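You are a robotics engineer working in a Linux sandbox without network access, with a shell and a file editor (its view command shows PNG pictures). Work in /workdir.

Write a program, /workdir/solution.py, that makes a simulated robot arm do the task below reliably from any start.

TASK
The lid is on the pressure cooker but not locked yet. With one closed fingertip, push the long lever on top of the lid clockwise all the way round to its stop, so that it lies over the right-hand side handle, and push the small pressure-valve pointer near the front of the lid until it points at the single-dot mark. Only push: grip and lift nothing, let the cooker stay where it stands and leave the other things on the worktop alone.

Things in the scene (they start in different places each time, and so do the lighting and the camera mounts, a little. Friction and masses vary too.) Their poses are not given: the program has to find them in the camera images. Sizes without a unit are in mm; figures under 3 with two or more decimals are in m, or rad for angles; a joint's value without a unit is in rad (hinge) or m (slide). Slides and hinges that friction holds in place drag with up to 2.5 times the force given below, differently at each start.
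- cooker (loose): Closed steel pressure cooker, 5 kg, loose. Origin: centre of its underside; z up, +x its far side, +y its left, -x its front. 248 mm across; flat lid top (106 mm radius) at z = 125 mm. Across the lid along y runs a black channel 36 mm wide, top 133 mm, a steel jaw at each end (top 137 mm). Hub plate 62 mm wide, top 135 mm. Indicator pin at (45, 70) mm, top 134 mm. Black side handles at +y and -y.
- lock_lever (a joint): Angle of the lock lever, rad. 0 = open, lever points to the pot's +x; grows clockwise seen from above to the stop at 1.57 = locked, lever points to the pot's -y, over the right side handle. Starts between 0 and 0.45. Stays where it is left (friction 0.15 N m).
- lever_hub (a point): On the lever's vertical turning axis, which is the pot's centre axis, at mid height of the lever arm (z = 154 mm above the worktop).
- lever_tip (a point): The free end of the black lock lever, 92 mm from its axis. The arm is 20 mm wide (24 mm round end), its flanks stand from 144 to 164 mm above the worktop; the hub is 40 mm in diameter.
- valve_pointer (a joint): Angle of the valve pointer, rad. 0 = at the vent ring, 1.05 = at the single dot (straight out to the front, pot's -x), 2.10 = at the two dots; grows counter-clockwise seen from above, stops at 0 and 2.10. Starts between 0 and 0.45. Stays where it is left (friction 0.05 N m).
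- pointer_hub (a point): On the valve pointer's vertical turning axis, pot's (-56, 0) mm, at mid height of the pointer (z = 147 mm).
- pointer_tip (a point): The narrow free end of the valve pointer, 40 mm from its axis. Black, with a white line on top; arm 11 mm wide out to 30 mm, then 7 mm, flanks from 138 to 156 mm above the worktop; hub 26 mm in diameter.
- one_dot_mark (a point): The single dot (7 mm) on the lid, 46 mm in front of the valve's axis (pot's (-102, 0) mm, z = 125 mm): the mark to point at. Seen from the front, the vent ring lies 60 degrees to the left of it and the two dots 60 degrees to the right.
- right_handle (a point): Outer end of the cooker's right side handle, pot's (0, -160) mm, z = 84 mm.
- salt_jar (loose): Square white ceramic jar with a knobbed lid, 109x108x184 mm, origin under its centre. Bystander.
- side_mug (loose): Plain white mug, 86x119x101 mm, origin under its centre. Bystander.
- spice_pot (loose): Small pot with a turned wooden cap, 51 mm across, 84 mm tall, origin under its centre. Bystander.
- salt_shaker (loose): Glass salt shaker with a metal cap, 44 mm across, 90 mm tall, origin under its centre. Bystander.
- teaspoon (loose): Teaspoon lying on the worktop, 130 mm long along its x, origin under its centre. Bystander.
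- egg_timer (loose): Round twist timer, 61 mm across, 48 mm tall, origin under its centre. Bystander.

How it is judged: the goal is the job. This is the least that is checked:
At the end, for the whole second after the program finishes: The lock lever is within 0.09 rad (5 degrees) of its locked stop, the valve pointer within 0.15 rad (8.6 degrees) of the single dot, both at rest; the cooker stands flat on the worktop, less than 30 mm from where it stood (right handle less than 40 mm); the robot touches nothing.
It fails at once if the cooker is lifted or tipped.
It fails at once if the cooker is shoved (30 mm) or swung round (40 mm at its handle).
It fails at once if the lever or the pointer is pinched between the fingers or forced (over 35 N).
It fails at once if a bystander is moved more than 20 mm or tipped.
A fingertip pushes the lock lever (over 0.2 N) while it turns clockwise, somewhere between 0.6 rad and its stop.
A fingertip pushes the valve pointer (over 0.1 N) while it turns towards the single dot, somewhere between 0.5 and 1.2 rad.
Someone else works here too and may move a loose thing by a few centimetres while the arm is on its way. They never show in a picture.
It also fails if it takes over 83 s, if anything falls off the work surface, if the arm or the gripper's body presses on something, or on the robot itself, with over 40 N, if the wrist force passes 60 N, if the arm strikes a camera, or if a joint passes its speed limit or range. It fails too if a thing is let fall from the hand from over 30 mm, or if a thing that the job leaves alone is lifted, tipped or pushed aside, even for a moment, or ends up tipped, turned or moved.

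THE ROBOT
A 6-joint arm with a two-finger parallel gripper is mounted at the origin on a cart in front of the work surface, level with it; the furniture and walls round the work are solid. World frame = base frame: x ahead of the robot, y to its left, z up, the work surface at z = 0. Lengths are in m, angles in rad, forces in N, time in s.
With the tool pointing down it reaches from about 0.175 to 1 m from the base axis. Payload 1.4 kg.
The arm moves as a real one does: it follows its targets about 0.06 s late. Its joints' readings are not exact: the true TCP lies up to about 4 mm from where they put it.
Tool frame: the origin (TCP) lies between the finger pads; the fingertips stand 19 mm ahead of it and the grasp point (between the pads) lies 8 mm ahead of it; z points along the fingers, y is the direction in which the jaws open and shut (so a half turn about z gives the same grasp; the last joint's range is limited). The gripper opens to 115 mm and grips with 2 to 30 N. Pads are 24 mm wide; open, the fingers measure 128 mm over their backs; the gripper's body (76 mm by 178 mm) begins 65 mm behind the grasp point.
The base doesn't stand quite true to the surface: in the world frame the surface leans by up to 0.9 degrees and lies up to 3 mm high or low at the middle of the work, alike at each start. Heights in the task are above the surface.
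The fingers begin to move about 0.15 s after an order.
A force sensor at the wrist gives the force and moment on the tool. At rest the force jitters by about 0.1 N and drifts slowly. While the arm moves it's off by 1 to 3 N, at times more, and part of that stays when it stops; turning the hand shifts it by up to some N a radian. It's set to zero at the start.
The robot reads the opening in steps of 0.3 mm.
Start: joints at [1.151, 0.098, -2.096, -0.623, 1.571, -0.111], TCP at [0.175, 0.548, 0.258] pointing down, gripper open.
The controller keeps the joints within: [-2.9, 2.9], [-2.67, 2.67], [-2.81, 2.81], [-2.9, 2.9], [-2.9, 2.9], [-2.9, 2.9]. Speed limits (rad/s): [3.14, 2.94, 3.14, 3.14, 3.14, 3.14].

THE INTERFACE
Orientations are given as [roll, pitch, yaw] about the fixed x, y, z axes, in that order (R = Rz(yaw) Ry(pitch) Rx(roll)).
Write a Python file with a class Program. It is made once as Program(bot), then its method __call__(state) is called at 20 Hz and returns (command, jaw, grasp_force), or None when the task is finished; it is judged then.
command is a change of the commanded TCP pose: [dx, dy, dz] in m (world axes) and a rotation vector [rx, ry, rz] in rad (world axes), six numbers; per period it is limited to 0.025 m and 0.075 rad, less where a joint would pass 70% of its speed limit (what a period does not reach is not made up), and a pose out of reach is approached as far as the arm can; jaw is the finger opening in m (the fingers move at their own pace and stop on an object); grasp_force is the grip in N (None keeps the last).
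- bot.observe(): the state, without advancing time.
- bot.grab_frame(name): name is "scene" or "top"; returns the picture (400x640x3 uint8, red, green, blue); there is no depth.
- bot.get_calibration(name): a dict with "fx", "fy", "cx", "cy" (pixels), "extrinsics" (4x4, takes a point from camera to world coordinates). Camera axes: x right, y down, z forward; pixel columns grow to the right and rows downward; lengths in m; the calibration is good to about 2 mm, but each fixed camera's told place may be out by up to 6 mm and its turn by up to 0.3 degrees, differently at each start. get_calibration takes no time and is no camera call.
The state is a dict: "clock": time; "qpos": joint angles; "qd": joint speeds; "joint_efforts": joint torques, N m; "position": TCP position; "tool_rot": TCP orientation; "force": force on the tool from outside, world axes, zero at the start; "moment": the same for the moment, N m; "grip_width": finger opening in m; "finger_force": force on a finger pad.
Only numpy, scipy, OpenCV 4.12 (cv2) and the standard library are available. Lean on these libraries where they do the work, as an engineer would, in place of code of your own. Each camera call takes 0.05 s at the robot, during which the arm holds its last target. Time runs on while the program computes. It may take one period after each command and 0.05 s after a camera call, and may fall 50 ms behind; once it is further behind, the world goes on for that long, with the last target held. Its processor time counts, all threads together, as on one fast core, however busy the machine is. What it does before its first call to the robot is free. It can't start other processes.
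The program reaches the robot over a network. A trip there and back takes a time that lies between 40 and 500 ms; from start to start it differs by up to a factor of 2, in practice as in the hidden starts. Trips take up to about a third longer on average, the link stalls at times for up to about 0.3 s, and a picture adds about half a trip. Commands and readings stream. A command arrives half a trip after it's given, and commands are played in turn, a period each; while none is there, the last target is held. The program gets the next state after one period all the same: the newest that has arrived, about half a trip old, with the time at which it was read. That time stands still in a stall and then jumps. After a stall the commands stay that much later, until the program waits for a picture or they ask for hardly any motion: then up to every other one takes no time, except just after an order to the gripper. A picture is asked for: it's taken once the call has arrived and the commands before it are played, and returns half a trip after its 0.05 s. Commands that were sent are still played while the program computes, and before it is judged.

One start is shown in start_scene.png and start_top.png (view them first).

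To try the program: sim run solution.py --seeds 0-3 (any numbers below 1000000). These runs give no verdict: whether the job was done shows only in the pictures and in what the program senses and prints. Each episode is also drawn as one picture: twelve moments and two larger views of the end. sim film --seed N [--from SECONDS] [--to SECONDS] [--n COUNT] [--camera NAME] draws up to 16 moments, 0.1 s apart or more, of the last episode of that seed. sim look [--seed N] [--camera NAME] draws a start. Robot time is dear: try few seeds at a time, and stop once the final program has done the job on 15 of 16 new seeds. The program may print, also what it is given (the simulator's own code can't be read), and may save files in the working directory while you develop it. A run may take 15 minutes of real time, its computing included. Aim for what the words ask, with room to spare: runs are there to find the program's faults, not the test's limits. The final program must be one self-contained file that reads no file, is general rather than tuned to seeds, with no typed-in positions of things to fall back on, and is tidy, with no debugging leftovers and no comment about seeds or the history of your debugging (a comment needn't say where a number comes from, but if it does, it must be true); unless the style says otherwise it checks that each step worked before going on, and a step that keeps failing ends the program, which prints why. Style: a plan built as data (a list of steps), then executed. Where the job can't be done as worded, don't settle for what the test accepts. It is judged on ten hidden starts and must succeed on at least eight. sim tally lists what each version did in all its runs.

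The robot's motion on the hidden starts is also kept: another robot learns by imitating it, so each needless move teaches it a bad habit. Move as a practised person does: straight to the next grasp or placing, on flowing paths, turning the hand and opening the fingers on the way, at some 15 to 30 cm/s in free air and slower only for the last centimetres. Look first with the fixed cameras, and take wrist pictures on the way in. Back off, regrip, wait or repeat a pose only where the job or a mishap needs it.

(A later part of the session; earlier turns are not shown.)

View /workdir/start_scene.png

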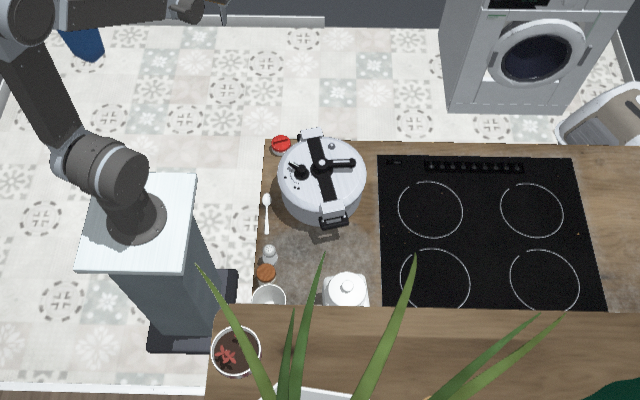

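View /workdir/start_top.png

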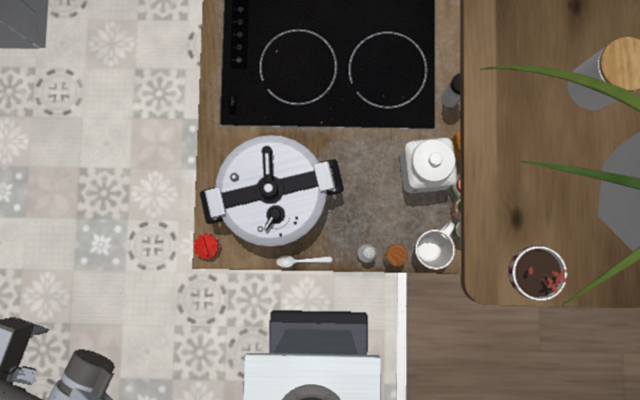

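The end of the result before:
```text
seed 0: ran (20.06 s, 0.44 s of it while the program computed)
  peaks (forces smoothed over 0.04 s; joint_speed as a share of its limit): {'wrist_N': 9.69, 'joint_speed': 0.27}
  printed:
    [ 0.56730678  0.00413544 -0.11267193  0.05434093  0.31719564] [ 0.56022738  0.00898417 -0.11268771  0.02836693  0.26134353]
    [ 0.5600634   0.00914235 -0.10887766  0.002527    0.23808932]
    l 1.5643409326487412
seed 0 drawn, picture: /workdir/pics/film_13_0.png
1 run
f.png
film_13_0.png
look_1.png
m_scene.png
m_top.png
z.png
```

```bash
cd /workdir; cp data/run.pkl data/run0.pkl; cat > show.py <<'E'
import pickle,cv2,numpy as np,sys
np.set_printoptions(precision=2,suppress=True,linewidth=170)
log,pics=pickle.load(open(sys.argv[1],'rb'))
ims=[np.vstack([cv2.resize(r[n][y0:y0+200,x0:x0+200,::-1],None,fx=2.5,fy=2.5,interpolation=cv2.INTER_CUBIC) for n,x0,y0 in(('top',210,80),('scene',240,70))]) for r in pics[1:]]
cv2.imwrite('pics/a.png',np.hstack(ims[:3]));cv2.imwrite('pics/b.png',np.hstack(ims[3:]))
for k,(t,q,st) in enumerate(log):
    if t!='fly' or k%4==0: print(t,round(st['clock'],2),q[:3]*1000,st['position']*1000,st['force'],st['moment'],round(st['grip_width'],4),round(st['finger_force'],1))
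E
python3 show.py data/run0.pkl
```

View /workdir/pics/film_13_0.png

View /workdir/pics/a.png

View /workdir/pics/b.png

```text
fly 0.0 [175.12 547.32 257.42] [174.74 547.74 257.46] [0. 0. 0.] [-0. -0.  0.] 0.1152 0.0
fly 0.97 [183.62 537.58 256.51] [174.73 547.74 257.5 ] [-0.16  0.02 -0.14] [-0.    0.01  0.  ] 0.1152 0.0
fly 1.18 [202.16 516.38 254.52] [180.92 541.34 257.32] [-0.22  0.1   0.04] [ 0.03  0.01 -0.01] 0.1027 0.0
fly 1.38 [229.12 485.54 251.62] [197.91 521.03 254.97] [-0.27  0.95 -0.65] [ 0.01  0.01 -0.  ] 0.0718 0.0
fly 1.57 [262.89 446.9  247.99] [223.64 491.67 252.47] [-0.42  0.49 -0.1 ] [ 0.01  0.01 -0.01] 0.0399 0.0
fly 1.78 [301.89 402.3  243.81] [257.6  452.53 248.88] [-1.09  0.59 -0.31] [0.01 0.01 0.  ] 0.0069 0.0
fly 1.98 [344.49 353.57 239.23] [295.77 408.6  244.95] [ 0.07 -0.16  0.03] [-0.01 -0.01 -0.01] 0.0003 0.0
fly 2.17 [389.1  302.54 234.44] [336.01 362.36 240.76] [-0.56  0.1  -0.  ] [ 0.   -0.01 -0.01] 0.0003 0.0
fly 2.38 [434.11 251.05 229.61] [380.29 311.55 236.87] [-0.32 -0.27  0.02] [-0.01 -0.01  0.  ] 0.0003 0.0
fly 2.58 [477.91 200.94 224.9 ] [424.54 259.6  231.45] [-0.03 -0.3   0.2 ] [-0.02 -0.02 -0.01] 0.0003 0.0
fly 2.77 [518.91 154.04 220.5 ] [468.8  209.1  226.76] [ 1.18  0.21 -1.12] [-0.01 -0.03  0.  ] 0.0003 0.0
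fly 2.98 [555.5  112.19 216.57] [510.43 161.41 222.14] [ 0.9  -0.52  0.03] [-0.02 -0.04 -0.01] 0.0003 0.0
fly 3.17 [586.06  77.22 213.29] [548.04 118.43 218.04] [ 0.44 -0.64 -0.58] [-0.02 -0.03  0.  ] 0.0003 0.0
fly 3.38 [609.01  50.97 210.82] [580.3   81.96 214.83] [ 0.38 -1.04 -0.3 ] [-0.04 -0.03 -0.01] 0.0003 0.0
fly 3.58 [622.73  35.28 209.35] [605.36  54.46 211.75] [ 0.98 -0.93 -0.18] [-0.03 -0.04 -0.01] 0.0003 0.0
fly 3.77 [626.01  31.53 209.  ] [621.04  37.18 209.51] [ 0.92 -1.01  0.13] [-0.05 -0.03 -0.01] 0.0003 0.0
down 3.92 [626.01  31.53 208.54] [625.9   31.82 209.03] [ 0.71 -0.64 -0.2 ] [-0.04 -0.04 -0.  ] 0.0003 0.0
down 4.5 [626.01  31.53 207.24] [626.03  31.53 209.  ] [ 0.65 -0.44 -0.03] [-0.04 -0.04 -0.01] 0.0003 0.0
down 4.56 [626.01  31.53 205.22] [626.02  31.59 209.05] [ 0.67 -0.37 -0.06] [-0.02 -0.03 -0.01] 0.0003 0.0
down 4.62 [626.01  31.53 202.59] [626.02  31.57 209.1 ] [ 0.53 -0.55 -0.04] [-0.03 -0.03 -0.  ] 0.0003 0.0
down 4.65 [626.01  31.53 199.49] [626.    31.57 209.08] [ 0.63 -0.42 -0.03] [-0.03 -0.03 -0.01] 0.0003 0.0
down 4.72 [626.01  31.53 196.03] [625.99  31.57 208.84] [ 0.49 -0.51  0.19] [-0.03 -0.02 -0.01] 0.0003 0.0
down 4.76 [626.01  31.53 192.32] [626.27  31.55 208.31] [ 0.57 -0.69  0.33] [-0.03 -0.03 -0.  ] 0.0003 0.0
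down 4.82 [626.01  31.53 188.5 ] [626.5   31.53 206.14] [ 0.73 -0.65  0.24] [-0.04 -0.04 -0.01] 0.0003 0.0
down 4.87 [626.01  31.53 184.68] [626.39  31.57 202.92] [ 0.88 -0.84  0.31] [-0.03 -0.03 -0.  ] 0.0003 0.0
down 4.92 [626.01  31.53 180.97] [626.1   31.57 199.1 ] [ 0.91 -0.56  0.26] [-0.03 -0.03 -0.01] 0.0003 0.0
down 4.96 [626.01  31.53 177.51] [625.96  31.55 195.73] [ 0.73 -0.61  0.21] [-0.03 -0.03 -0.01] 0.0003 0.0
down 5.0 [626.01  31.53 174.41] [625.88  31.55 192.21] [ 0.97 -0.86  0.08] [-0.03 -0.03 -0.01] 0.0003 0.0
down 5.06 [626.01  31.53 171.78] [625.79  31.58 187.25] [ 0.78 -0.94 -0.26] [-0.03 -0.03 -0.01] 0.0003 0.0
down 5.12 [626.01  31.53 169.76] [625.72  31.57 182.44] [ 0.3  -0.6  -0.24] [-0.03 -0.02 -0.01] 0.0003 0.0
down 5.15 [626.01  31.53 168.46] [625.65  31.59 179.8 ] [-0.02 -0.86 -0.54] [-0.03 -0.04 -0.01] 0.0003 0.0
down 5.21 [626.01  31.53 168.  ] [625.64  31.58 175.67] [ 0.75 -1.02 -0.28] [-0.03 -0.04 -0.01] 0.0003 0.0
lever 5.26 [626.01  31.53 168.  ] [625.62  31.59 172.6 ] [ 0.81 -0.92 -0.02] [-0.03 -0.04 -0.  ] 0.0003 0.0
lever 5.31 [626.95  29.02 168.  ] [625.64  31.58 170.14] [ 0.91 -0.83 -0.53] [-0.04 -0.04 -0.01] 0.0003 0.0
lever 5.37 [627.8   26.48 168.  ] [625.64  31.59 168.07] [ 0.69 -0.54 -0.11] [-0.03 -0.04 -0.01] 0.0003 0.0
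lever 5.42 [628.55  23.9  168.  ] [625.64  31.58 167.1 ] [ 0.67 -0.47 -0.39] [-0.04 -0.03 -0.01] 0.0003 0.0
lever 5.47 [629.19  21.3  168.  ] [625.7   31.59 167.  ] [ 0.56 -0.65  0.04] [-0.03 -0.03 -0.  ] 0.0003 0.0
lever 5.5 [629.73  18.67 168.  ] [625.74  31.45 167.04] [ 0.33 -0.32 -0.03] [ 0.   -0.02  0.  ] 0.0003 0.0
lever 5.57 [630.16  16.02 168.  ] [626.49  29.36 167.57] [ 0.33 -0.72  0.32] [-0.01 -0.03 -0.01] 0.0003 0.0
lever 5.6 [630.48  13.36 168.  ] [627.18  27.73 167.94] [ 0.52 -0.4   0.29] [-0.02 -0.03 -0.01] 0.0003 0.0
lever 5.66 [630.7   10.69 168.  ] [628.46  24.6  168.51] [ 0.96 -0.47  0.26] [-0.04 -0.04 -0.01] 0.0003 0.0
lever 5.71 [630.81   8.01 168.  ] [629.29  21.87 168.67] [ 1.1  -1.28  0.42] [-0.04 -0.04 -0.01] 0.0003 0.0
lever 5.77 [630.82   5.32 168.  ] [629.94  18.73 168.68] [ 1.09 -1.03  0.1 ] [-0.03 -0.03 -0.01] 0.0003 0.0
lever 5.8 [630.71   2.64 168.  ] [630.17  16.93 168.59] [ 1.07 -0.83  0.11] [-0.04 -0.04  0.  ] 0.0003 0.0
lever 5.86 [630.5   -0.03 168.  ] [630.48  13.79 168.48] [ 0.82 -1.08 -0.01] [-0.01 -0.05 -0.01] 0.0003 0.2
lever 5.91 [630.19  -2.69 168.  ] [630.67  11.51 168.43] [1.18 1.11 0.3 ] [ 0.34 -0.07  0.01] 0.0003 1.1
lever 5.96 [629.76  -5.34 168.  ] [630.78   8.95 168.46] [1.92 1.47 0.15] [ 0.34 -0.17  0.01] 0.0003 1.1
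lever 6.01 [629.24  -7.97 168.  ] [630.84   6.4  168.5 ] [1.76 1.7  0.24] [ 0.35 -0.19  0.03] 0.0003 1.1
lever 6.06 [628.6  -10.58 168.  ] [630.86   3.73 168.5 ] [ 1.66  1.39 -0.03] [ 0.35 -0.15  0.03] 0.0003 1.1
lever 6.1 [627.86 -13.16 168.  ] [630.82   1.52 168.43] [0.94 1.71 0.38] [ 0.36 -0.03  0.01] 0.0003 1.1
lever 6.15 [627.02 -15.7  168.  ] [630.69  -1.14 168.34] [0.9  1.43 1.15] [ 0.35 -0.09  0.01] 0.0003 1.2
lever 6.21 [626.08 -18.22 168.  ] [630.28  -4.25 168.1 ] [1.07 0.81 1.28] [ 0.32 -0.16  0.01] 0.0003 1.2
lever 6.26 [625.04 -20.69 168.  ] [629.81  -6.92 168.08] [1.03 0.67 1.24] [ 0.3  -0.19  0.01] 0.0003 1.2
lever 6.32 [623.9  -23.12 168.  ] [629.09  -9.98 168.07] [1.49 0.45 1.2 ] [ 0.28 -0.26  0.02] 0.0003 1.2
lever 6.36 [622.67 -25.5  168.  ] [628.49 -12.15 168.11] [2.16 0.52 0.57] [ 0.26 -0.31  0.02] 0.0003 1.1
lever 6.42 [621.34 -27.83 168.  ] [627.49 -15.14 168.13] [1.75 0.68 0.08] [ 0.23 -0.34  0.02] 0.0003 1.1
lever 6.46 [619.92 -30.1  168.  ] [626.69 -17.24 168.15] [2.45 0.3  0.09] [ 0.22 -0.35  0.02] 0.0003 1.1
lever 6.5 [618.41 -32.32 168.  ] [625.81 -19.31 168.13] [1.99 0.08 0.02] [ 0.2  -0.38  0.02] 0.0003 1.1
lever 6.57 [616.81 -34.47 168.  ] [624.3  -22.58 168.16] [ 2.27 -0.47 -0.05] [ 0.17 -0.41  0.02] 0.0003 1.1
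lever 6.6 [615.13 -36.56 168.  ] [623.5  -24.2  168.18] [ 2.64 -0.38 -0.05] [ 0.15 -0.43  0.01] 0.0003 1.0
lever 6.65 [613.36 -38.58 168.  ] [622.17 -26.56 168.19] [ 3.42 -0.4  -0.14] [ 0.12 -0.46  0.02] 0.0003 1.0
lever 6.71 [611.52 -40.53 168.  ] [620.54 -29.25 168.22] [ 3.67 -0.44  0.33] [ 0.1  -0.46  0.02] 0.0003 1.0
lever 6.76 [609.6 -42.4 168. ] [619.01 -31.49 168.19] [ 3.05 -0.83 -0.02] [ 0.06 -0.49  0.03] 0.0003 1.0
lever 6.81 [607.6  -44.19 168.  ] [617.39 -33.68 168.19] [ 3.38 -1.24 -0.38] [ 0.05 -0.5   0.02] 0.0003 1.0
lever 6.86 [605.54 -45.91 168.  ] [615.72 -35.79 168.24] [ 3.55 -1.17  0.14] [ 0.01 -0.51  0.02] 0.0003 1.0
lever 6.91 [603.4  -47.53 168.  ] [613.92 -37.86 168.19] [ 2.87 -0.88  0.04] [-0.01 -0.51  0.03] 0.0003 1.0
lever 6.97 [601.21 -49.08 168.  ] [611.73 -40.18 168.21] [ 3.25 -1.4  -0.42] [-0.04 -0.52  0.03] 0.0003 1.0
lever 7.02 [598.96 -50.53 168.  ] [609.77 -42.05 168.19] [ 3.18 -1.54 -0.39] [-0.04 -0.52  0.02] 0.0003 1.0
lever 7.05 [596.64 -51.89 168.  ] [608.41 -43.23 168.17] [ 3.27 -1.93 -0.29] [-0.07 -0.52  0.03] 0.0003 1.0
lever 7.09 [594.28 -53.16 168.  ] [606.7  -44.7  168.17] [ 2.99 -1.48 -0.37] [-0.09 -0.53  0.02] 0.0003 1.0
lever 7.16 [591.87 -54.33 168.  ] [603.83 -46.94 168.15] [ 3.53 -1.34 -0.  ] [-0.13 -0.53  0.02] 0.0003 1.1
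lever 7.21 [591.87 -54.33 168.  ] [601.61 -48.52 168.15] [ 3.11 -1.96 -0.82] [-0.15 -0.53  0.02] 0.0003 1.1
lever 7.27 [591.87 -54.33 168.  ] [598.91 -50.23 168.11] [ 2.9  -1.91 -1.13] [-0.17 -0.53  0.02] 0.0003 1.1
lever 7.31 [591.87 -54.33 168.  ] [596.98 -51.35 168.13] [ 3.3  -2.31 -1.11] [-0.19 -0.53  0.01] 0.0003 1.1
lever 7.36 [591.87 -54.33 168.  ] [594.57 -52.65 168.07] [ 3.36 -2.6  -1.01] [-0.22 -0.53  0.01] 0.0003 1.2
lever 7.86 [591.87 -54.33 168.  ] [591.92 -53.92 168.29] [ 0.37 -1.66 -0.01] [-0.07 -0.02 -0.01] 0.0003 0.0
lever 7.91 [591.87 -54.33 168.  ] [591.92 -53.96 168.23] [ 0.33 -1.57  0.02] [-0.06 -0.02 -0.01] 0.0003 0.0
stop 7.95 [591.87 -54.33 168.  ] [591.94 -53.95 168.19] [ 0.39 -1.55  0.03] [-0.07 -0.02 -0.02] 0.0003 0.1
stop 8.01 [591.56 -54.47 168.  ] [591.93 -54.02 168.14] [ 0.35 -1.58  0.09] [-0.05 -0.03 -0.01] 0.0003 0.1
stop 8.06 [591.26 -54.61 168.  ] [591.94 -54.08 168.14] [ 0.42 -1.45  0.01] [-0.05 -0.02 -0.03] 0.0003 0.1
stop 8.11 [590.95 -54.74 168.  ] [591.91 -54.12 168.1 ] [ 0.46 -1.44  0.08] [-0.04 -0.03 -0.02] 0.0003 0.1
stop 8.15 [590.64 -54.88 168.  ] [591.91 -54.13 168.11] [ 0.37 -1.34  0.12] [-0.03 -0.03 -0.01] 0.0003 0.1
stop 8.2 [590.34 -55.01 168.  ] [591.95 -54.2  168.16] [ 0.37 -1.24  0.15] [-0.01 -0.03 -0.01] 0.0003 0.2
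stop 8.26 [590.03 -55.15 168.  ] [591.92 -54.35 168.11] [ 0.7  -1.11  0.26] [ 0.03 -0.05 -0.02] 0.0003 0.3
stop 8.31 [589.72 -55.28 168.  ] [591.78 -54.51 168.03] [ 1.   -0.9   0.58] [ 0.08 -0.15 -0.01] 0.0003 0.6
stop 8.35 [589.41 -55.41 168.  ] [591.62 -54.56 167.93] [ 2.04 -0.77  1.61] [ 0.13 -0.34 -0.02] 0.0003 1.2
stop 8.4 [589.1  -55.53 168.  ] [591.38 -54.69 167.97] [ 2.05 -0.52  1.19] [ 0.15 -0.33 -0.01] 0.0003 1.2
stop 8.46 [588.79 -55.66 168.  ] [590.91 -54.87 167.99] [ 2.28 -1.14  0.87] [ 0.01 -0.38 -0.01] 0.0003 1.3
stop 8.51 [588.48 -55.78 168.  ] [590.41 -55.06 167.98] [ 2.48 -0.92  0.42] [-0.   -0.42 -0.02] 0.0003 1.3
stop 8.55 [588.17 -55.91 168.  ] [590.   -55.21 167.98] [ 2.59 -1.39  0.23] [-0.02 -0.42 -0.03] 0.0003 1.4
stop 8.61 [587.85 -56.03 168.  ] [589.48 -55.42 167.97] [ 2.61 -1.72 -0.16] [-0.04 -0.44 -0.02] 0.0003 1.4
stop 8.66 [587.54 -56.15 168.  ] [589.07 -55.55 167.97] [ 2.61 -1.88 -0.29] [-0.04 -0.45 -0.03] 0.0003 1.4
stop 8.7 [587.23 -56.26 168.  ] [588.77 -55.68 167.97] [ 2.69 -1.74 -0.13] [-0.06 -0.46 -0.03] 0.0003 1.4
stop 8.76 [586.91 -56.38 168.  ] [588.36 -55.83 167.98] [ 3.05 -1.51 -0.31] [-0.08 -0.46 -0.02] 0.0003 1.4
stop 8.82 [586.6 -56.5 168. ] [587.99 -55.98 168.  ] [ 2.67 -1.59 -0.65] [-0.08 -0.46 -0.03] 0.0003 1.4
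stop 8.86 [586.28 -56.61 168.  ] [587.72 -56.07 168.  ] [ 2.66 -1.76 -0.71] [-0.1  -0.46 -0.02] 0.0003 1.4
stop 8.92 [585.97 -56.72 168.  ] [587.32 -56.22 167.96] [ 2.66 -1.85 -0.44] [-0.1  -0.48 -0.02] 0.0003 1.4
stop 8.96 [585.65 -56.83 168.  ] [587.07 -56.31 167.99] [ 2.69 -2.15 -0.62] [-0.12 -0.47 -0.02] 0.0003 1.4
stop 9.01 [585.33 -56.94 168.  ] [586.74 -56.43 168.  ] [ 2.75 -2.05 -0.54] [-0.14 -0.47 -0.02] 0.0003 1.4
stop 9.06 [585.01 -57.05 168.  ] [586.41 -56.53 167.97] [ 2.54 -2.22 -0.8 ] [-0.15 -0.48 -0.02] 0.0003 1.5
stop 9.12 [584.7  -57.15 168.  ] [586.04 -56.65 167.99] [ 2.63 -2.34 -0.87] [-0.16 -0.5  -0.02] 0.0003 1.5
stop 9.17 [584.38 -57.26 168.  ] [585.72 -56.78 167.99] [ 2.86 -2.23 -1.04] [-0.17 -0.49 -0.03] 0.0003 1.5
stop 9.22 [584.06 -57.36 168.  ] [585.39 -56.89 167.97] [ 2.72 -2.51 -1.11] [-0.19 -0.49 -0.03] 0.0003 1.5
stop 9.27 [583.74 -57.46 168.  ] [585.09 -56.98 167.96] [ 3.02 -2.34 -1.03] [-0.2  -0.51 -0.02] 0.0003 1.5
stop 9.32 [583.42 -57.56 168.  ] [584.81 -57.06 167.96] [ 2.89 -2.35 -1.26] [-0.19 -0.49 -0.02] 0.0003 1.5
stop 9.35 [583.1  -57.66 168.  ] [584.61 -57.16 167.96] [ 3.07 -2.35 -1.29] [-0.2  -0.5  -0.03] 0.0003 1.5
stop 9.41 [582.77 -57.75 168.  ] [584.24 -57.26 167.98] [ 2.78 -2.41 -1.14] [-0.21 -0.49 -0.03] 0.0003 1.5
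stop 9.45 [582.45 -57.85 168.  ] [583.96 -57.34 167.97] [ 2.87 -2.45 -1.35] [-0.22 -0.5  -0.02] 0.0003 1.5
stop 9.45 [582.13 -57.94 168.  ] [583.96 -57.34 167.97] [ 2.87 -2.45 -1.35] [-0.22 -0.5  -0.02] 0.0003 1.5
stop 9.56 [581.81 -58.03 168.  ] [583.27 -57.58 167.97] [ 3.02 -2.58 -1.67] [-0.24 -0.51 -0.01] 0.0003 1.5
stop 9.61 [581.49 -58.12 168.  ] [582.97 -57.61 167.97] [ 2.99 -2.8  -1.47] [-0.26 -0.51 -0.03] 0.0003 1.5
stop 9.66 [581.16 -58.21 168.  ] [582.8  -57.67 167.97] [ 2.88 -2.84 -1.63] [-0.24 -0.49 -0.02] 0.0003 1.5
stop 9.72 [580.84 -58.29 168.  ] [582.55 -57.75 167.97] [ 2.65 -2.61 -1.89] [-0.23 -0.49 -0.02] 0.0003 1.5
stop 9.76 [580.51 -58.38 168.  ] [582.31 -57.83 167.97] [ 2.92 -2.68 -1.7 ] [-0.23 -0.51 -0.03] 0.0003 1.5
stop 9.8 [580.19 -58.46 168.  ] [582.05 -57.9  168.  ] [ 2.82 -2.6  -1.72] [-0.23 -0.51 -0.02] 0.0003 1.5
stop 9.86 [579.86 -58.54 168.  ] [581.61 -58.01 167.96] [ 2.67 -2.72 -1.82] [-0.25 -0.51 -0.03] 0.0003 1.5
stop 9.9 [579.54 -58.62 168.  ] [581.36 -58.1  168.02] [ 2.6  -2.47 -1.87] [-0.24 -0.5  -0.03] 0.0003 1.5
stop 9.95 [579.21 -58.7  168.  ] [581.01 -58.16 167.99] [ 2.74 -2.44 -1.8 ] [-0.23 -0.5  -0.03] 0.0003 1.5
stop 10.01 [578.88 -58.78 168.  ] [580.63 -58.25 168.02] [ 2.58 -2.39 -2.02] [-0.22 -0.5  -0.03] 0.0003 1.5
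stop 10.07 [578.56 -58.85 168.  ] [580.24 -58.38 168.01] [ 2.73 -2.36 -2.1 ] [-0.22 -0.5  -0.03] 0.0003 1.5
stop 10.11 [578.23 -58.92 168.  ] [579.98 -58.42 168.  ] [ 2.73 -2.43 -1.95] [-0.22 -0.49 -0.02] 0.0003 1.5
stop 10.15 [577.9 -59.  168. ] [579.7  -58.49 168.01] [ 2.87 -2.16 -2.16] [-0.2  -0.5  -0.03] 0.0003 1.5
stop 10.21 [577.57 -59.06 168.  ] [579.32 -58.58 167.96] [ 2.61 -2.31 -2.19] [-0.21 -0.5  -0.03] 0.0003 1.5
stop 10.27 [577.25 -59.13 168.  ] [578.96 -58.67 168.  ] [ 2.56 -2.45 -2.28] [-0.22 -0.5  -0.03] 0.0003 1.4
stop 10.31 [576.92 -59.2  168.  ] [578.71 -58.73 168.03] [ 2.75 -2.6  -2.15] [-0.2  -0.5  -0.02] 0.0003 1.4
stop 10.36 [576.59 -59.26 168.  ] [578.36 -58.76 168.01] [ 2.73 -2.57 -2.02] [-0.2  -0.49 -0.02] 0.0003 1.4
stop 10.4 [576.26 -59.33 168.  ] [578.11 -58.85 168.03] [ 2.6  -2.21 -2.12] [-0.19 -0.48 -0.03] 0.0003 1.4
stop 10.46 [575.93 -59.39 168.  ] [577.71 -58.92 168.01] [ 2.76 -2.24 -2.33] [-0.2  -0.48 -0.03] 0.0003 1.4
stop 10.51 [575.6  -59.45 168.  ] [577.38 -59.01 167.99] [ 2.7  -2.32 -2.16] [-0.18 -0.48 -0.03] 0.0003 1.4
stop 10.57 [575.27 -59.51 168.  ] [577.01 -59.05 168.02] [ 2.61 -2.4  -2.19] [-0.19 -0.49 -0.03] 0.0003 1.4
stop 10.61 [574.94 -59.56 168.  ] [576.73 -59.12 168.01] [ 2.65 -2.4  -2.15] [-0.17 -0.48 -0.02] 0.0003 1.4
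stop 10.66 [574.61 -59.62 168.  ] [576.4  -59.17 168.01] [ 2.93 -2.52 -2.18] [-0.19 -0.5  -0.03] 0.0003 1.4
stop 10.7 [574.28 -59.67 168.  ] [576.17 -59.22 168.05] [ 2.94 -2.35 -2.09] [-0.18 -0.49 -0.03] 0.0003 1.4
stop 10.75 [573.95 -59.72 168.  ] [575.83 -59.29 168.04] [ 2.52 -2.38 -2.15] [-0.18 -0.49 -0.03] 0.0003 1.4
stop 10.8 [573.61 -59.77 168.  ] [575.49 -59.34 168.04] [ 2.39 -2.33 -2.22] [-0.16 -0.48 -0.04] 0.0003 1.4
stop 10.86 [573.28 -59.82 168.  ] [575.11 -59.4  168.04] [ 2.53 -2.26 -2.34] [-0.17 -0.49 -0.03] 0.0003 1.4
stop 10.91 [573.28 -59.82 168.  ] [574.84 -59.43 168.05] [ 5.72 -2.43 -4.62] [-0.23 -1.   -0.05] 0.0003 2.8
stop 10.96 [573.28 -59.82 168.  ] [574.72 -59.48 168.14] [ 7.76 -2.32 -6.59] [-0.22 -1.37 -0.06] 0.0003 3.8
stop 11.01 [573.28 -59.82 168.  ] [574.46 -59.51 168.1 ] [ 7.5  -2.29 -6.39] [-0.21 -1.36 -0.05] 0.0003 3.7
hop 11.06 [573.77 -59.73 168.  ] [574.22 -59.56 168.13] [ 7.53 -2.25 -6.2 ] [-0.2  -1.35 -0.04] 0.0003 3.7
hop 11.59 [574.99 -59.49 168.  ] [573.54 -59.6  168.16] [ 6.6  -2.36 -5.69] [-0.2  -1.21 -0.02] 0.0003 3.4
hop 11.64 [576.57 -59.18 168.  ] [573.53 -59.63 168.14] [ 6.51 -2.43 -5.72] [-0.2  -1.21 -0.03] 0.0003 3.4
hop 11.69 [578.16 -58.87 168.  ] [573.52 -59.62 168.13] [ 6.51 -2.37 -5.74] [-0.2  -1.22 -0.02] 0.0003 3.4
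hop 11.74 [579.38 -58.64 168.  ] [573.54 -59.58 168.13] [ 6.83 -2.3  -5.99] [-0.14 -1.24 -0.05] 0.0003 3.4
hop 11.78 [579.86 -58.54 168.  ] [573.78 -59.63 168.29] [ 0.94 -1.35 -0.92] [ 0.04 -0.18 -0.03] 0.0003 0.6
hop 11.83 [579.86 -58.54 168.81] [574.63 -59.68 168.52] [-0.59 -2.05 -0.18] [-0.08  0.03 -0.02] 0.0003 0.0
hop 11.88 [579.86 -58.54 171.04] [576.17 -59.61 168.81] [-0.36 -2.19 -0.29] [-0.09  0.02 -0.02] 0.0003 0.0
hop 11.93 [579.86 -58.54 174.41] [577.64 -59.48 168.99] [ 0.27 -2.13  0.22] [-0.08 -0.   -0.02] 0.0003 0.0
hop 11.98 [579.86 -58.54 178.63] [579.37 -59.35 169.17] [ 0.26 -1.9   0.13] [-0.09 -0.   -0.02] 0.0003 0.0
hop 12.03 [579.86 -58.54 183.42] [579.85 -59.25 169.06] [ 0.06 -2.05 -0.24] [-0.09 -0.01 -0.01] 0.0003 0.0
hop 12.08 [579.86 -58.54 188.5 ] [579.44 -59.08 169.09] [ 0.07 -1.84 -0.43] [-0.08  0.   -0.01] 0.0003 0.0
hop 12.12 [579.86 -58.54 193.58] [578.78 -58.89 169.85] [ 0.11 -1.98 -0.64] [-0.08  0.01 -0.02] 0.0003 0.0
hop 12.18 [579.86 -58.54 198.37] [578.25 -58.62 173.15] [-0.05 -1.76 -0.61] [-0.08  0.01 -0.02] 0.0003 0.0
hop 12.23 [579.86 -58.54 202.59] [578.42 -58.58 178.03] [-0.21 -1.66 -0.23] [-0.08  0.01 -0.02] 0.0003 0.0
hop 12.28 [579.86 -58.54 205.96] [578.99 -58.55 184.16] [-0.12 -1.55 -0.41] [-0.08  0.01 -0.03] 0.0003 0.0
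hop 12.34 [579.86 -58.54 208.19] [579.76 -58.61 191.76] [-0.02 -1.43  0.23] [-0.08  0.01 -0.02] 0.0003 0.0
hop 12.38 [579.86 -58.54 209.  ] [580.17 -58.66 196.92] [-0.31 -1.53 -0.04] [-0.09 -0.   -0.02] 0.0003 0.0
hop 12.43 [579.55 -58.07 208.96] [580.5  -58.62 202.34] [-0.26 -1.55  0.42] [-0.08 -0.   -0.02] 0.0003 0.0
hop 12.48 [578.66 -56.72 208.83] [580.62 -58.61 206.64] [-0.19 -1.4   0.53] [-0.08 -0.01 -0.01] 0.0003 0.0
hop 12.53 [577.22 -54.55 208.63] [580.64 -58.58 209.26] [-0.12 -1.36  0.35] [-0.08 -0.   -0.02] 0.0003 0.0
hop 12.58 [575.3  -51.63 208.36] [580.64 -58.55 211.29] [ 0.03 -1.63  0.37] [-0.08  0.01 -0.01] 0.0003 0.0
hop 12.64 [572.94 -48.06 208.03] [580.5  -58.36 211.41] [-0.04 -1.85 -0.04] [-0.1  -0.01 -0.02] 0.0003 0.0
hop 12.68 [570.19 -43.89 207.65] [580.13 -57.78 210.98] [ 0.11 -2.25  0.33] [-0.11 -0.01 -0.02] 0.0003 0.0
hop 12.73 [567.1  -39.2  207.22] [578.88 -56.21 209.61] [ 0.01 -2.28  0.23] [-0.1  -0.02 -0.02] 0.0003 0.0
hop 12.79 [563.71 -34.07 206.74] [576.53 -53.26 207.88] [-0.11 -1.86 -0.17] [-0.11 -0.02 -0.03] 0.0003 0.0
hop 12.82 [560.08 -28.57 206.23] [574.87 -51.04 207.09] [ 0.09 -2.09 -0.14] [-0.1  -0.02 -0.02] 0.0003 0.0
hop 12.89 [556.25 -22.77 205.7 ] [571.05 -45.7  206.17] [-0.15 -2.24 -0.24] [-0.11 -0.01 -0.02] 0.0003 0.0
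hop 12.93 [552.28 -16.75 205.14] [568.47 -41.9  205.98] [ 0.17 -2.17 -0.13] [-0.1  -0.01 -0.02] 0.0003 0.0
hop 12.97 [548.2  -10.58 204.58] [565.8  -37.73 205.98] [ 0.54 -2.29  0.35] [-0.09 -0.01 -0.01] 0.0003 0.0
hop 13.03 [544.08  -4.34 204.  ] [561.82 -31.5  205.99] [ 0.26 -2.19  0.33] [-0.09 -0.01 -0.01] 0.0003 0.0
hop 13.07 [539.96   1.9  203.42] [558.78 -26.78 205.89] [ 0.66 -1.74  0.11] [-0.09 -0.01 -0.02] 0.0003 0.0
hop 13.13 [535.89   8.07 202.86] [554.32 -19.84 205.56] [ 0.12 -2.04  0.42] [-0.1  -0.01 -0.02] 0.0003 0.0
hop 13.18 [531.92  14.09 202.3 ] [550.27 -13.71 205.07] [ 0.11 -1.63  0.31] [-0.1  -0.01 -0.03] 0.0003 0.0
hop 13.24 [528.09  19.88 201.77] [545.45  -6.41 204.41] [ 0.01 -1.68 -0.32] [-0.08 -0.   -0.02] 0.0003 0.0
hop 13.29 [524.46  25.38 201.26] [541.32  -0.19 203.8 ] [ 0.09 -1.3  -0.49] [-0.05  0.01 -0.02] 0.0003 0.0
hop 13.33 [521.07  30.51 200.78] [538.12   4.44 203.3 ] [ 0.16 -1.88 -0.03] [-0.09  0.01 -0.02] 0.0003 0.0
hop 13.39 [517.98  35.2  200.35] [533.9   11.11 202.75] [ 0.54 -1.95 -0.02] [-0.08 -0.01 -0.01] 0.0003 0.0
hop 13.43 [515.23  39.37 199.97] [530.82  15.95 202.38] [-0.15 -1.52  0.54] [-0.09 -0.01 -0.02] 0.0003 0.0
hop 13.48 [512.87  42.95 199.64] [527.04  21.68 201.79] [-0.4  -1.34  0.07] [-0.08 -0.01 -0.02] 0.0003 0.0
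hop 13.52 [510.94  45.86 199.37] [524.56  25.34 201.41] [-0.29 -0.98  0.03] [-0.07 -0.01 -0.02] 0.0003 0.0
hop 13.58 [509.51  48.03 199.17] [519.93  32.19 200.7 ] [ 0.13 -1.72 -0.05] [-0.08 -0.01 -0.01] 0.0003 0.0
hop 13.63 [508.62  49.39 199.04] [516.92  36.76 200.3 ] [-0.24 -1.63 -0.37] [-0.08 -0.01 -0.02] 0.0003 0.0
hop 13.68 [508.31  49.86 199.  ] [514.69  40.17 200.01] [ 0.29 -1.47  0.21] [-0.07  0.   -0.02] 0.0003 0.0
hop 13.73 [508.31  49.86 199.  ] [512.1   44.2  199.72] [-0.03 -1.43  0.1 ] [-0.07 -0.02 -0.02] 0.0003 0.0
hop 13.78 [508.31  49.86 199.  ] [510.34  46.9  199.48] [ 0.05 -1.63  0.32] [-0.06  0.   -0.02] 0.0003 0.0
hop 13.82 [508.31  49.86 199.  ] [509.25  48.57 199.31] [-0.27 -1.62 -0.05] [-0.06  0.01 -0.01] 0.0003 0.0
down2 13.88 [508.31  49.86 198.57] [508.36  49.93 199.17] [-0.14 -1.55 -0.03] [-0.06  0.01 -0.02] 0.0003 0.0
down2 14.41 [508.31  49.86 197.37] [508.22  50.06 199.17] [ 0.1  -1.65  0.13] [-0.08 -0.01 -0.01] 0.0003 0.0
down2 14.45 [508.31  49.86 195.49] [508.2   50.02 199.13] [ 0.08 -1.7   0.07] [-0.09 -0.   -0.01] 0.0003 0.0
down2 14.52 [508.31  49.86 193.06] [508.28  50.   199.2 ] [ 0.11 -1.64  0.12] [-0.08 -0.01 -0.01] 0.0003 0.0
down2 14.56 [508.31  49.86 190.19] [508.36  49.96 199.21] [ 0.1  -1.78  0.15] [-0.08 -0.   -0.02] 0.0003 0.0
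down2 14.61 [508.31  49.86 186.98] [508.72  49.94 199.03] [ 0.11 -1.84  0.29] [-0.08 -0.   -0.02] 0.0003 0.0
down2 14.66 [508.31  49.86 183.54] [509.31  49.92 198.34] [ 0.06 -1.75  0.31] [-0.08 -0.02 -0.02] 0.0003 0.0
down2 14.71 [508.31  49.86 180.  ] [509.62  49.92 196.59] [ 0.22 -1.71  0.46] [-0.09 -0.01 -0.01] 0.0003 0.0
down2 14.74 [508.31  49.86 176.46] [509.57  49.92 194.76] [ 0.21 -1.87  0.32] [-0.08 -0.02 -0.01] 0.0003 0.0
down2 14.81 [508.31  49.86 173.02] [509.09  49.94 190.01] [ 0.41 -1.4   0.66] [-0.09 -0.01 -0.01] 0.0003 0.0
down2 14.85 [508.31  49.86 169.81] [508.71  49.94 186.64] [-0.06 -1.68 -0.12] [-0.08 -0.01 -0.01] 0.0003 0.0
down2 14.91 [508.31  49.86 166.94] [508.31  49.92 181.88] [-0.18 -2.04 -0.27] [-0.08 -0.01 -0.01] 0.0003 0.0
down2 14.96 [508.31  49.86 164.51] [508.09  49.93 177.92] [-0.   -1.74  0.29] [-0.07 -0.02 -0.02] 0.0003 0.0
down2 15.02 [508.31  49.86 162.63] [508.05  49.92 173.64] [-0.08 -2.04 -0.36] [-0.08 -0.02 -0.02] 0.0003 0.0
down2 15.07 [508.31  49.86 161.43] [508.05  49.91 170.25] [ 0.05 -1.58  0.3 ] [-0.09 -0.01 -0.02] 0.0003 0.0
down2 15.11 [508.31  49.86 161.  ] [508.04  49.91 167.67] [ 0.06 -1.43  0.26] [-0.08 -0.01 -0.01] 0.0003 0.0
ptr 15.16 [508.31  49.86 161.  ] [508.02  49.95 164.95] [-0.13 -1.55 -0.14] [-0.08 -0.01 -0.01] 0.0003 0.0
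ptr 15.21 [506.83  49.83 161.  ] [508.    49.92 162.7 ] [ 0.1  -1.82  0.06] [-0.08 -0.02 -0.01] 0.0003 0.0
ptr 15.26 [505.35  49.75 161.  ] [507.96  49.92 161.08] [ 0.14 -1.75 -0.19] [-0.08 -0.02 -0.02] 0.0003 0.0
ptr 15.31 [503.88  49.61 161.  ] [507.93  49.93 160.19] [ 0.12 -1.75 -0.23] [-0.09 -0.02 -0.02] 0.0003 0.0
ptr 15.36 [502.41  49.41 161.  ] [507.98  49.91 160.05] [ 0.27 -1.87 -0.04] [-0.08 -0.02 -0.03] 0.0003 0.0
ptr 15.41 [500.95  49.15 161.  ] [507.86  49.92 160.29] [ 0.49 -1.96  0.44] [-0.08 -0.01 -0.03] 0.0003 0.0
ptr 15.46 [499.51  48.84 161.  ] [506.9   49.87 160.48] [ 0.67 -1.24  0.4 ] [-0.07 -0.03 -0.02] 0.0003 0.0
ptr 15.51 [498.07  48.47 161.  ] [505.33  49.77 160.61] [ 0.4  -1.78  0.12] [-0.08 -0.02 -0.02] 0.0003 0.0
ptr 15.54 [496.66  48.04 161.  ] [504.14  49.69 160.61] [ 0.19 -1.94 -0.  ] [-0.08 -0.02 -0.02] 0.0003 0.0
ptr 15.6 [495.26  47.55 161.  ] [502.16  49.48 160.65] [ 0.76 -1.92  0.14] [-0.08 -0.02 -0.02] 0.0003 0.0
ptr 15.65 [493.88  47.01 161.  ] [500.63  49.21 160.7 ] [ 0.92 -2.15 -0.2 ] [-0.07 -0.02 -0.01] 0.0003 0.0
ptr 15.69 [492.53  46.41 161.  ] [499.44  48.95 160.74] [ 0.76 -1.75 -0.25] [-0.07 -0.03 -0.01] 0.0003 0.0
ptr 15.77 [491.2   45.76 161.  ] [497.37  48.35 160.8 ] [ 0.76 -1.54  0.03] [-0.08 -0.02 -0.02] 0.0003 0.0
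ptr 15.81 [489.9   45.06 161.  ] [496.21  47.98 160.81] [ 0.53 -1.46  0.21] [-0.07 -0.02 -0.02] 0.0003 0.0
ptr 15.85 [488.62  44.3  161.  ] [495.07  47.56 160.82] [ 0.76 -1.4  -0.09] [-0.07 -0.04 -0.01] 0.0003 0.1
ptr 15.91 [487.38  43.5  161.  ] [493.66  47.06 160.93] [ 3.56 -0.08 -2.91] [ 0.13 -0.49  0.01] 0.0003 1.3
ptr 15.96 [486.17  42.64 161.  ] [492.36  46.48 160.95] [ 3.33 -0.01 -2.23] [ 0.16 -0.48  0.01] 0.0003 1.3
ptr 16.01 [485.    41.74 161.  ] [491.06  45.87 160.94] [ 2.82  0.05 -1.47] [ 0.19 -0.46 -0.  ] 0.0003 1.3
ptr 16.06 [483.86  40.79 161.  ] [489.73  45.2  160.9 ] [ 3.46 -0.07 -1.77] [ 0.22 -0.45  0.01] 0.0003 1.3
ptr 16.11 [482.77  39.8  161.  ] [488.48  44.45 160.91] [ 3.03  0.28 -1.49] [ 0.24 -0.42  0.02] 0.0003 1.3
ptr 16.16 [481.71  38.77 161.  ] [487.2   43.66 160.88] [ 2.87  0.43 -1.73] [ 0.26 -0.4   0.01] 0.0003 1.3
ptr 16.21 [480.69  37.69 161.  ] [485.96  42.84 160.86] [ 2.82  0.24 -1.9 ] [ 0.28 -0.38 -0.  ] 0.0003 1.3
ptr 16.26 [479.72  36.57 161.  ] [484.79  41.97 160.85] [ 2.7   0.63 -1.76] [ 0.32 -0.36  0.01] 0.0003 1.3
ptr 16.3 [478.8   35.42 161.  ] [483.81  41.2  160.83] [ 2.59  0.61 -1.61] [ 0.34 -0.33  0.  ] 0.0003 1.3
ptr 16.36 [477.92  34.23 161.  ] [482.53  40.05 160.82] [ 2.49  0.8  -1.39] [ 0.37 -0.29  0.01] 0.0003 1.4
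ptr 16.4 [477.09  33.   161.  ] [481.65  39.23 160.83] [ 1.45  1.04 -0.9 ] [ 0.39 -0.24  0.01] 0.0003 1.4
ptr 16.4 [476.31  31.74 161.  ] [481.65  39.23 160.83] [ 1.45  1.04 -0.9 ] [ 0.39 -0.24  0.01] 0.0003 1.4
ptr 16.52 [475.58  30.46 161.  ] [479.31  36.74 160.8 ] [ 1.42  1.95 -0.49] [ 0.42 -0.17  0.01] 0.0003 1.4
ptr 16.56 [475.58  30.46 161.  ] [478.74  36.12 160.82] [ 2.34  0.7  -1.53] [ 0.3  -0.34  0.02] 0.0003 1.2
ptr 16.61 [475.58  30.46 161.  ] [478.41  35.62 160.82] [ 1.44  1.9  -1.5 ] [ 0.45 -0.12 -0.  ] 0.0003 1.3
ptr 16.66 [475.58  30.46 161.  ] [477.84  34.87 160.76] [-0.4   2.96  0.52] [ 0.61  0.16 -0.02] 0.0003 1.6
up 16.7 [475.8  30.8 161. ] [477.14  33.93 160.66] [-0.91  3.29  1.37] [ 0.62  0.2  -0.01] 0.0003 1.7
up 17.23 [476.35  31.67 161.  ] [475.22  30.79 160.77] [-0.17  2.18 -0.6 ] [ 0.51  0.15 -0.01] 0.0003 1.4
up 17.27 [477.07  32.79 161.  ] [475.21  30.77 160.76] [-0.24  2.33 -0.62] [ 0.52  0.17 -0.  ] 0.0003 1.5
up 17.32 [477.8   33.91 161.  ] [475.23  30.75 160.77] [-0.27  2.26 -0.59] [ 0.52  0.16 -0.  ] 0.0003 1.5
up 17.38 [478.35  34.78 161.  ] [475.3   30.76 160.82] [-0.62  2.27 -1.7 ] [0.55 0.23 0.01] 0.0003 1.5
up 17.42 [478.57  35.12 161.  ] [475.5   30.89 160.93] [-0.53  1.72 -2.37] [0.45 0.17 0.  ] 0.0003 1.2
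up 17.48 [478.57  35.12 162.14] [476.42  31.25 161.35] [ 0.91 -0.6  -0.52] [-0.05 -0.01 -0.01] 0.0003 0.0
up 17.52 [478.57  35.12 165.3 ] [477.51  31.95 161.77] [ 0.69 -0.44 -0.65] [-0.05 -0.03 -0.01] 0.0003 0.0
up 17.57 [478.57  35.12 170.06] [478.41  32.71 162.06] [ 0.63 -0.14 -0.69] [-0.05 -0.04 -0.01] 0.0003 0.0
up 17.62 [478.57  35.12 176.04] [479.17  33.4  162.2 ] [ 0.93 -0.61 -0.15] [-0.05 -0.04 -0.01] 0.0003 0.0
up 17.68 [478.57  35.12 182.82] [479.52  33.82 162.31] [ 0.61 -0.89  0.06] [-0.05 -0.04 -0.02] 0.0003 0.0
up 17.72 [478.57  35.12 190.  ] [478.97  33.93 162.28] [ 0.3  -0.76 -0.51] [-0.05 -0.03 -0.02] 0.0003 0.0
up 17.77 [478.57  35.12 197.18] [477.85  34.12 163.48] [ 0.33 -0.98 -1.15] [-0.05 -0.02 -0.01] 0.0003 0.0
up 17.82 [478.57  35.12 203.96] [477.08  34.29 168.04] [ 0.81 -1.05 -0.74] [-0.05 -0.02 -0.01] 0.0003 0.0
up 17.88 [478.57  35.12 209.94] [477.25  34.33 174.59] [ 0.97 -0.68 -0.85] [-0.05 -0.03 -0.02] 0.0003 0.0
up 17.93 [478.57  35.12 214.7 ] [477.82  34.38 183.87] [ 0.6  -0.59  0.24] [-0.04 -0.04 -0.01] 0.0003 0.0
up 17.98 [478.57  35.12 217.86] [478.31  34.37 192.22] [-0.04 -0.49  0.09] [-0.06 -0.04 -0.02] 0.0003 0.0
up 18.02 [478.57  35.12 219.  ] [478.58  34.36 197.66] [ 0.16 -0.77 -0.21] [-0.06 -0.04 -0.01] 0.0003 0.0
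up 18.08 [478.57  35.12 219.  ] [479.05  34.4  207.71] [ 0.89 -0.71  0.18] [-0.05 -0.04 -0.01] 0.0003 0.0
up 18.12 [478.57  35.12 219.  ] [479.29  34.37 213.07] [ 0.6  -1.04  0.15] [-0.06 -0.04 -0.02] 0.0003 0.0
up 18.18 [478.57  35.12 219.  ] [479.58  34.42 218.2 ] [ 0.62 -1.27  0.16] [-0.04 -0.03 -0.01] 0.0003 0.0
```

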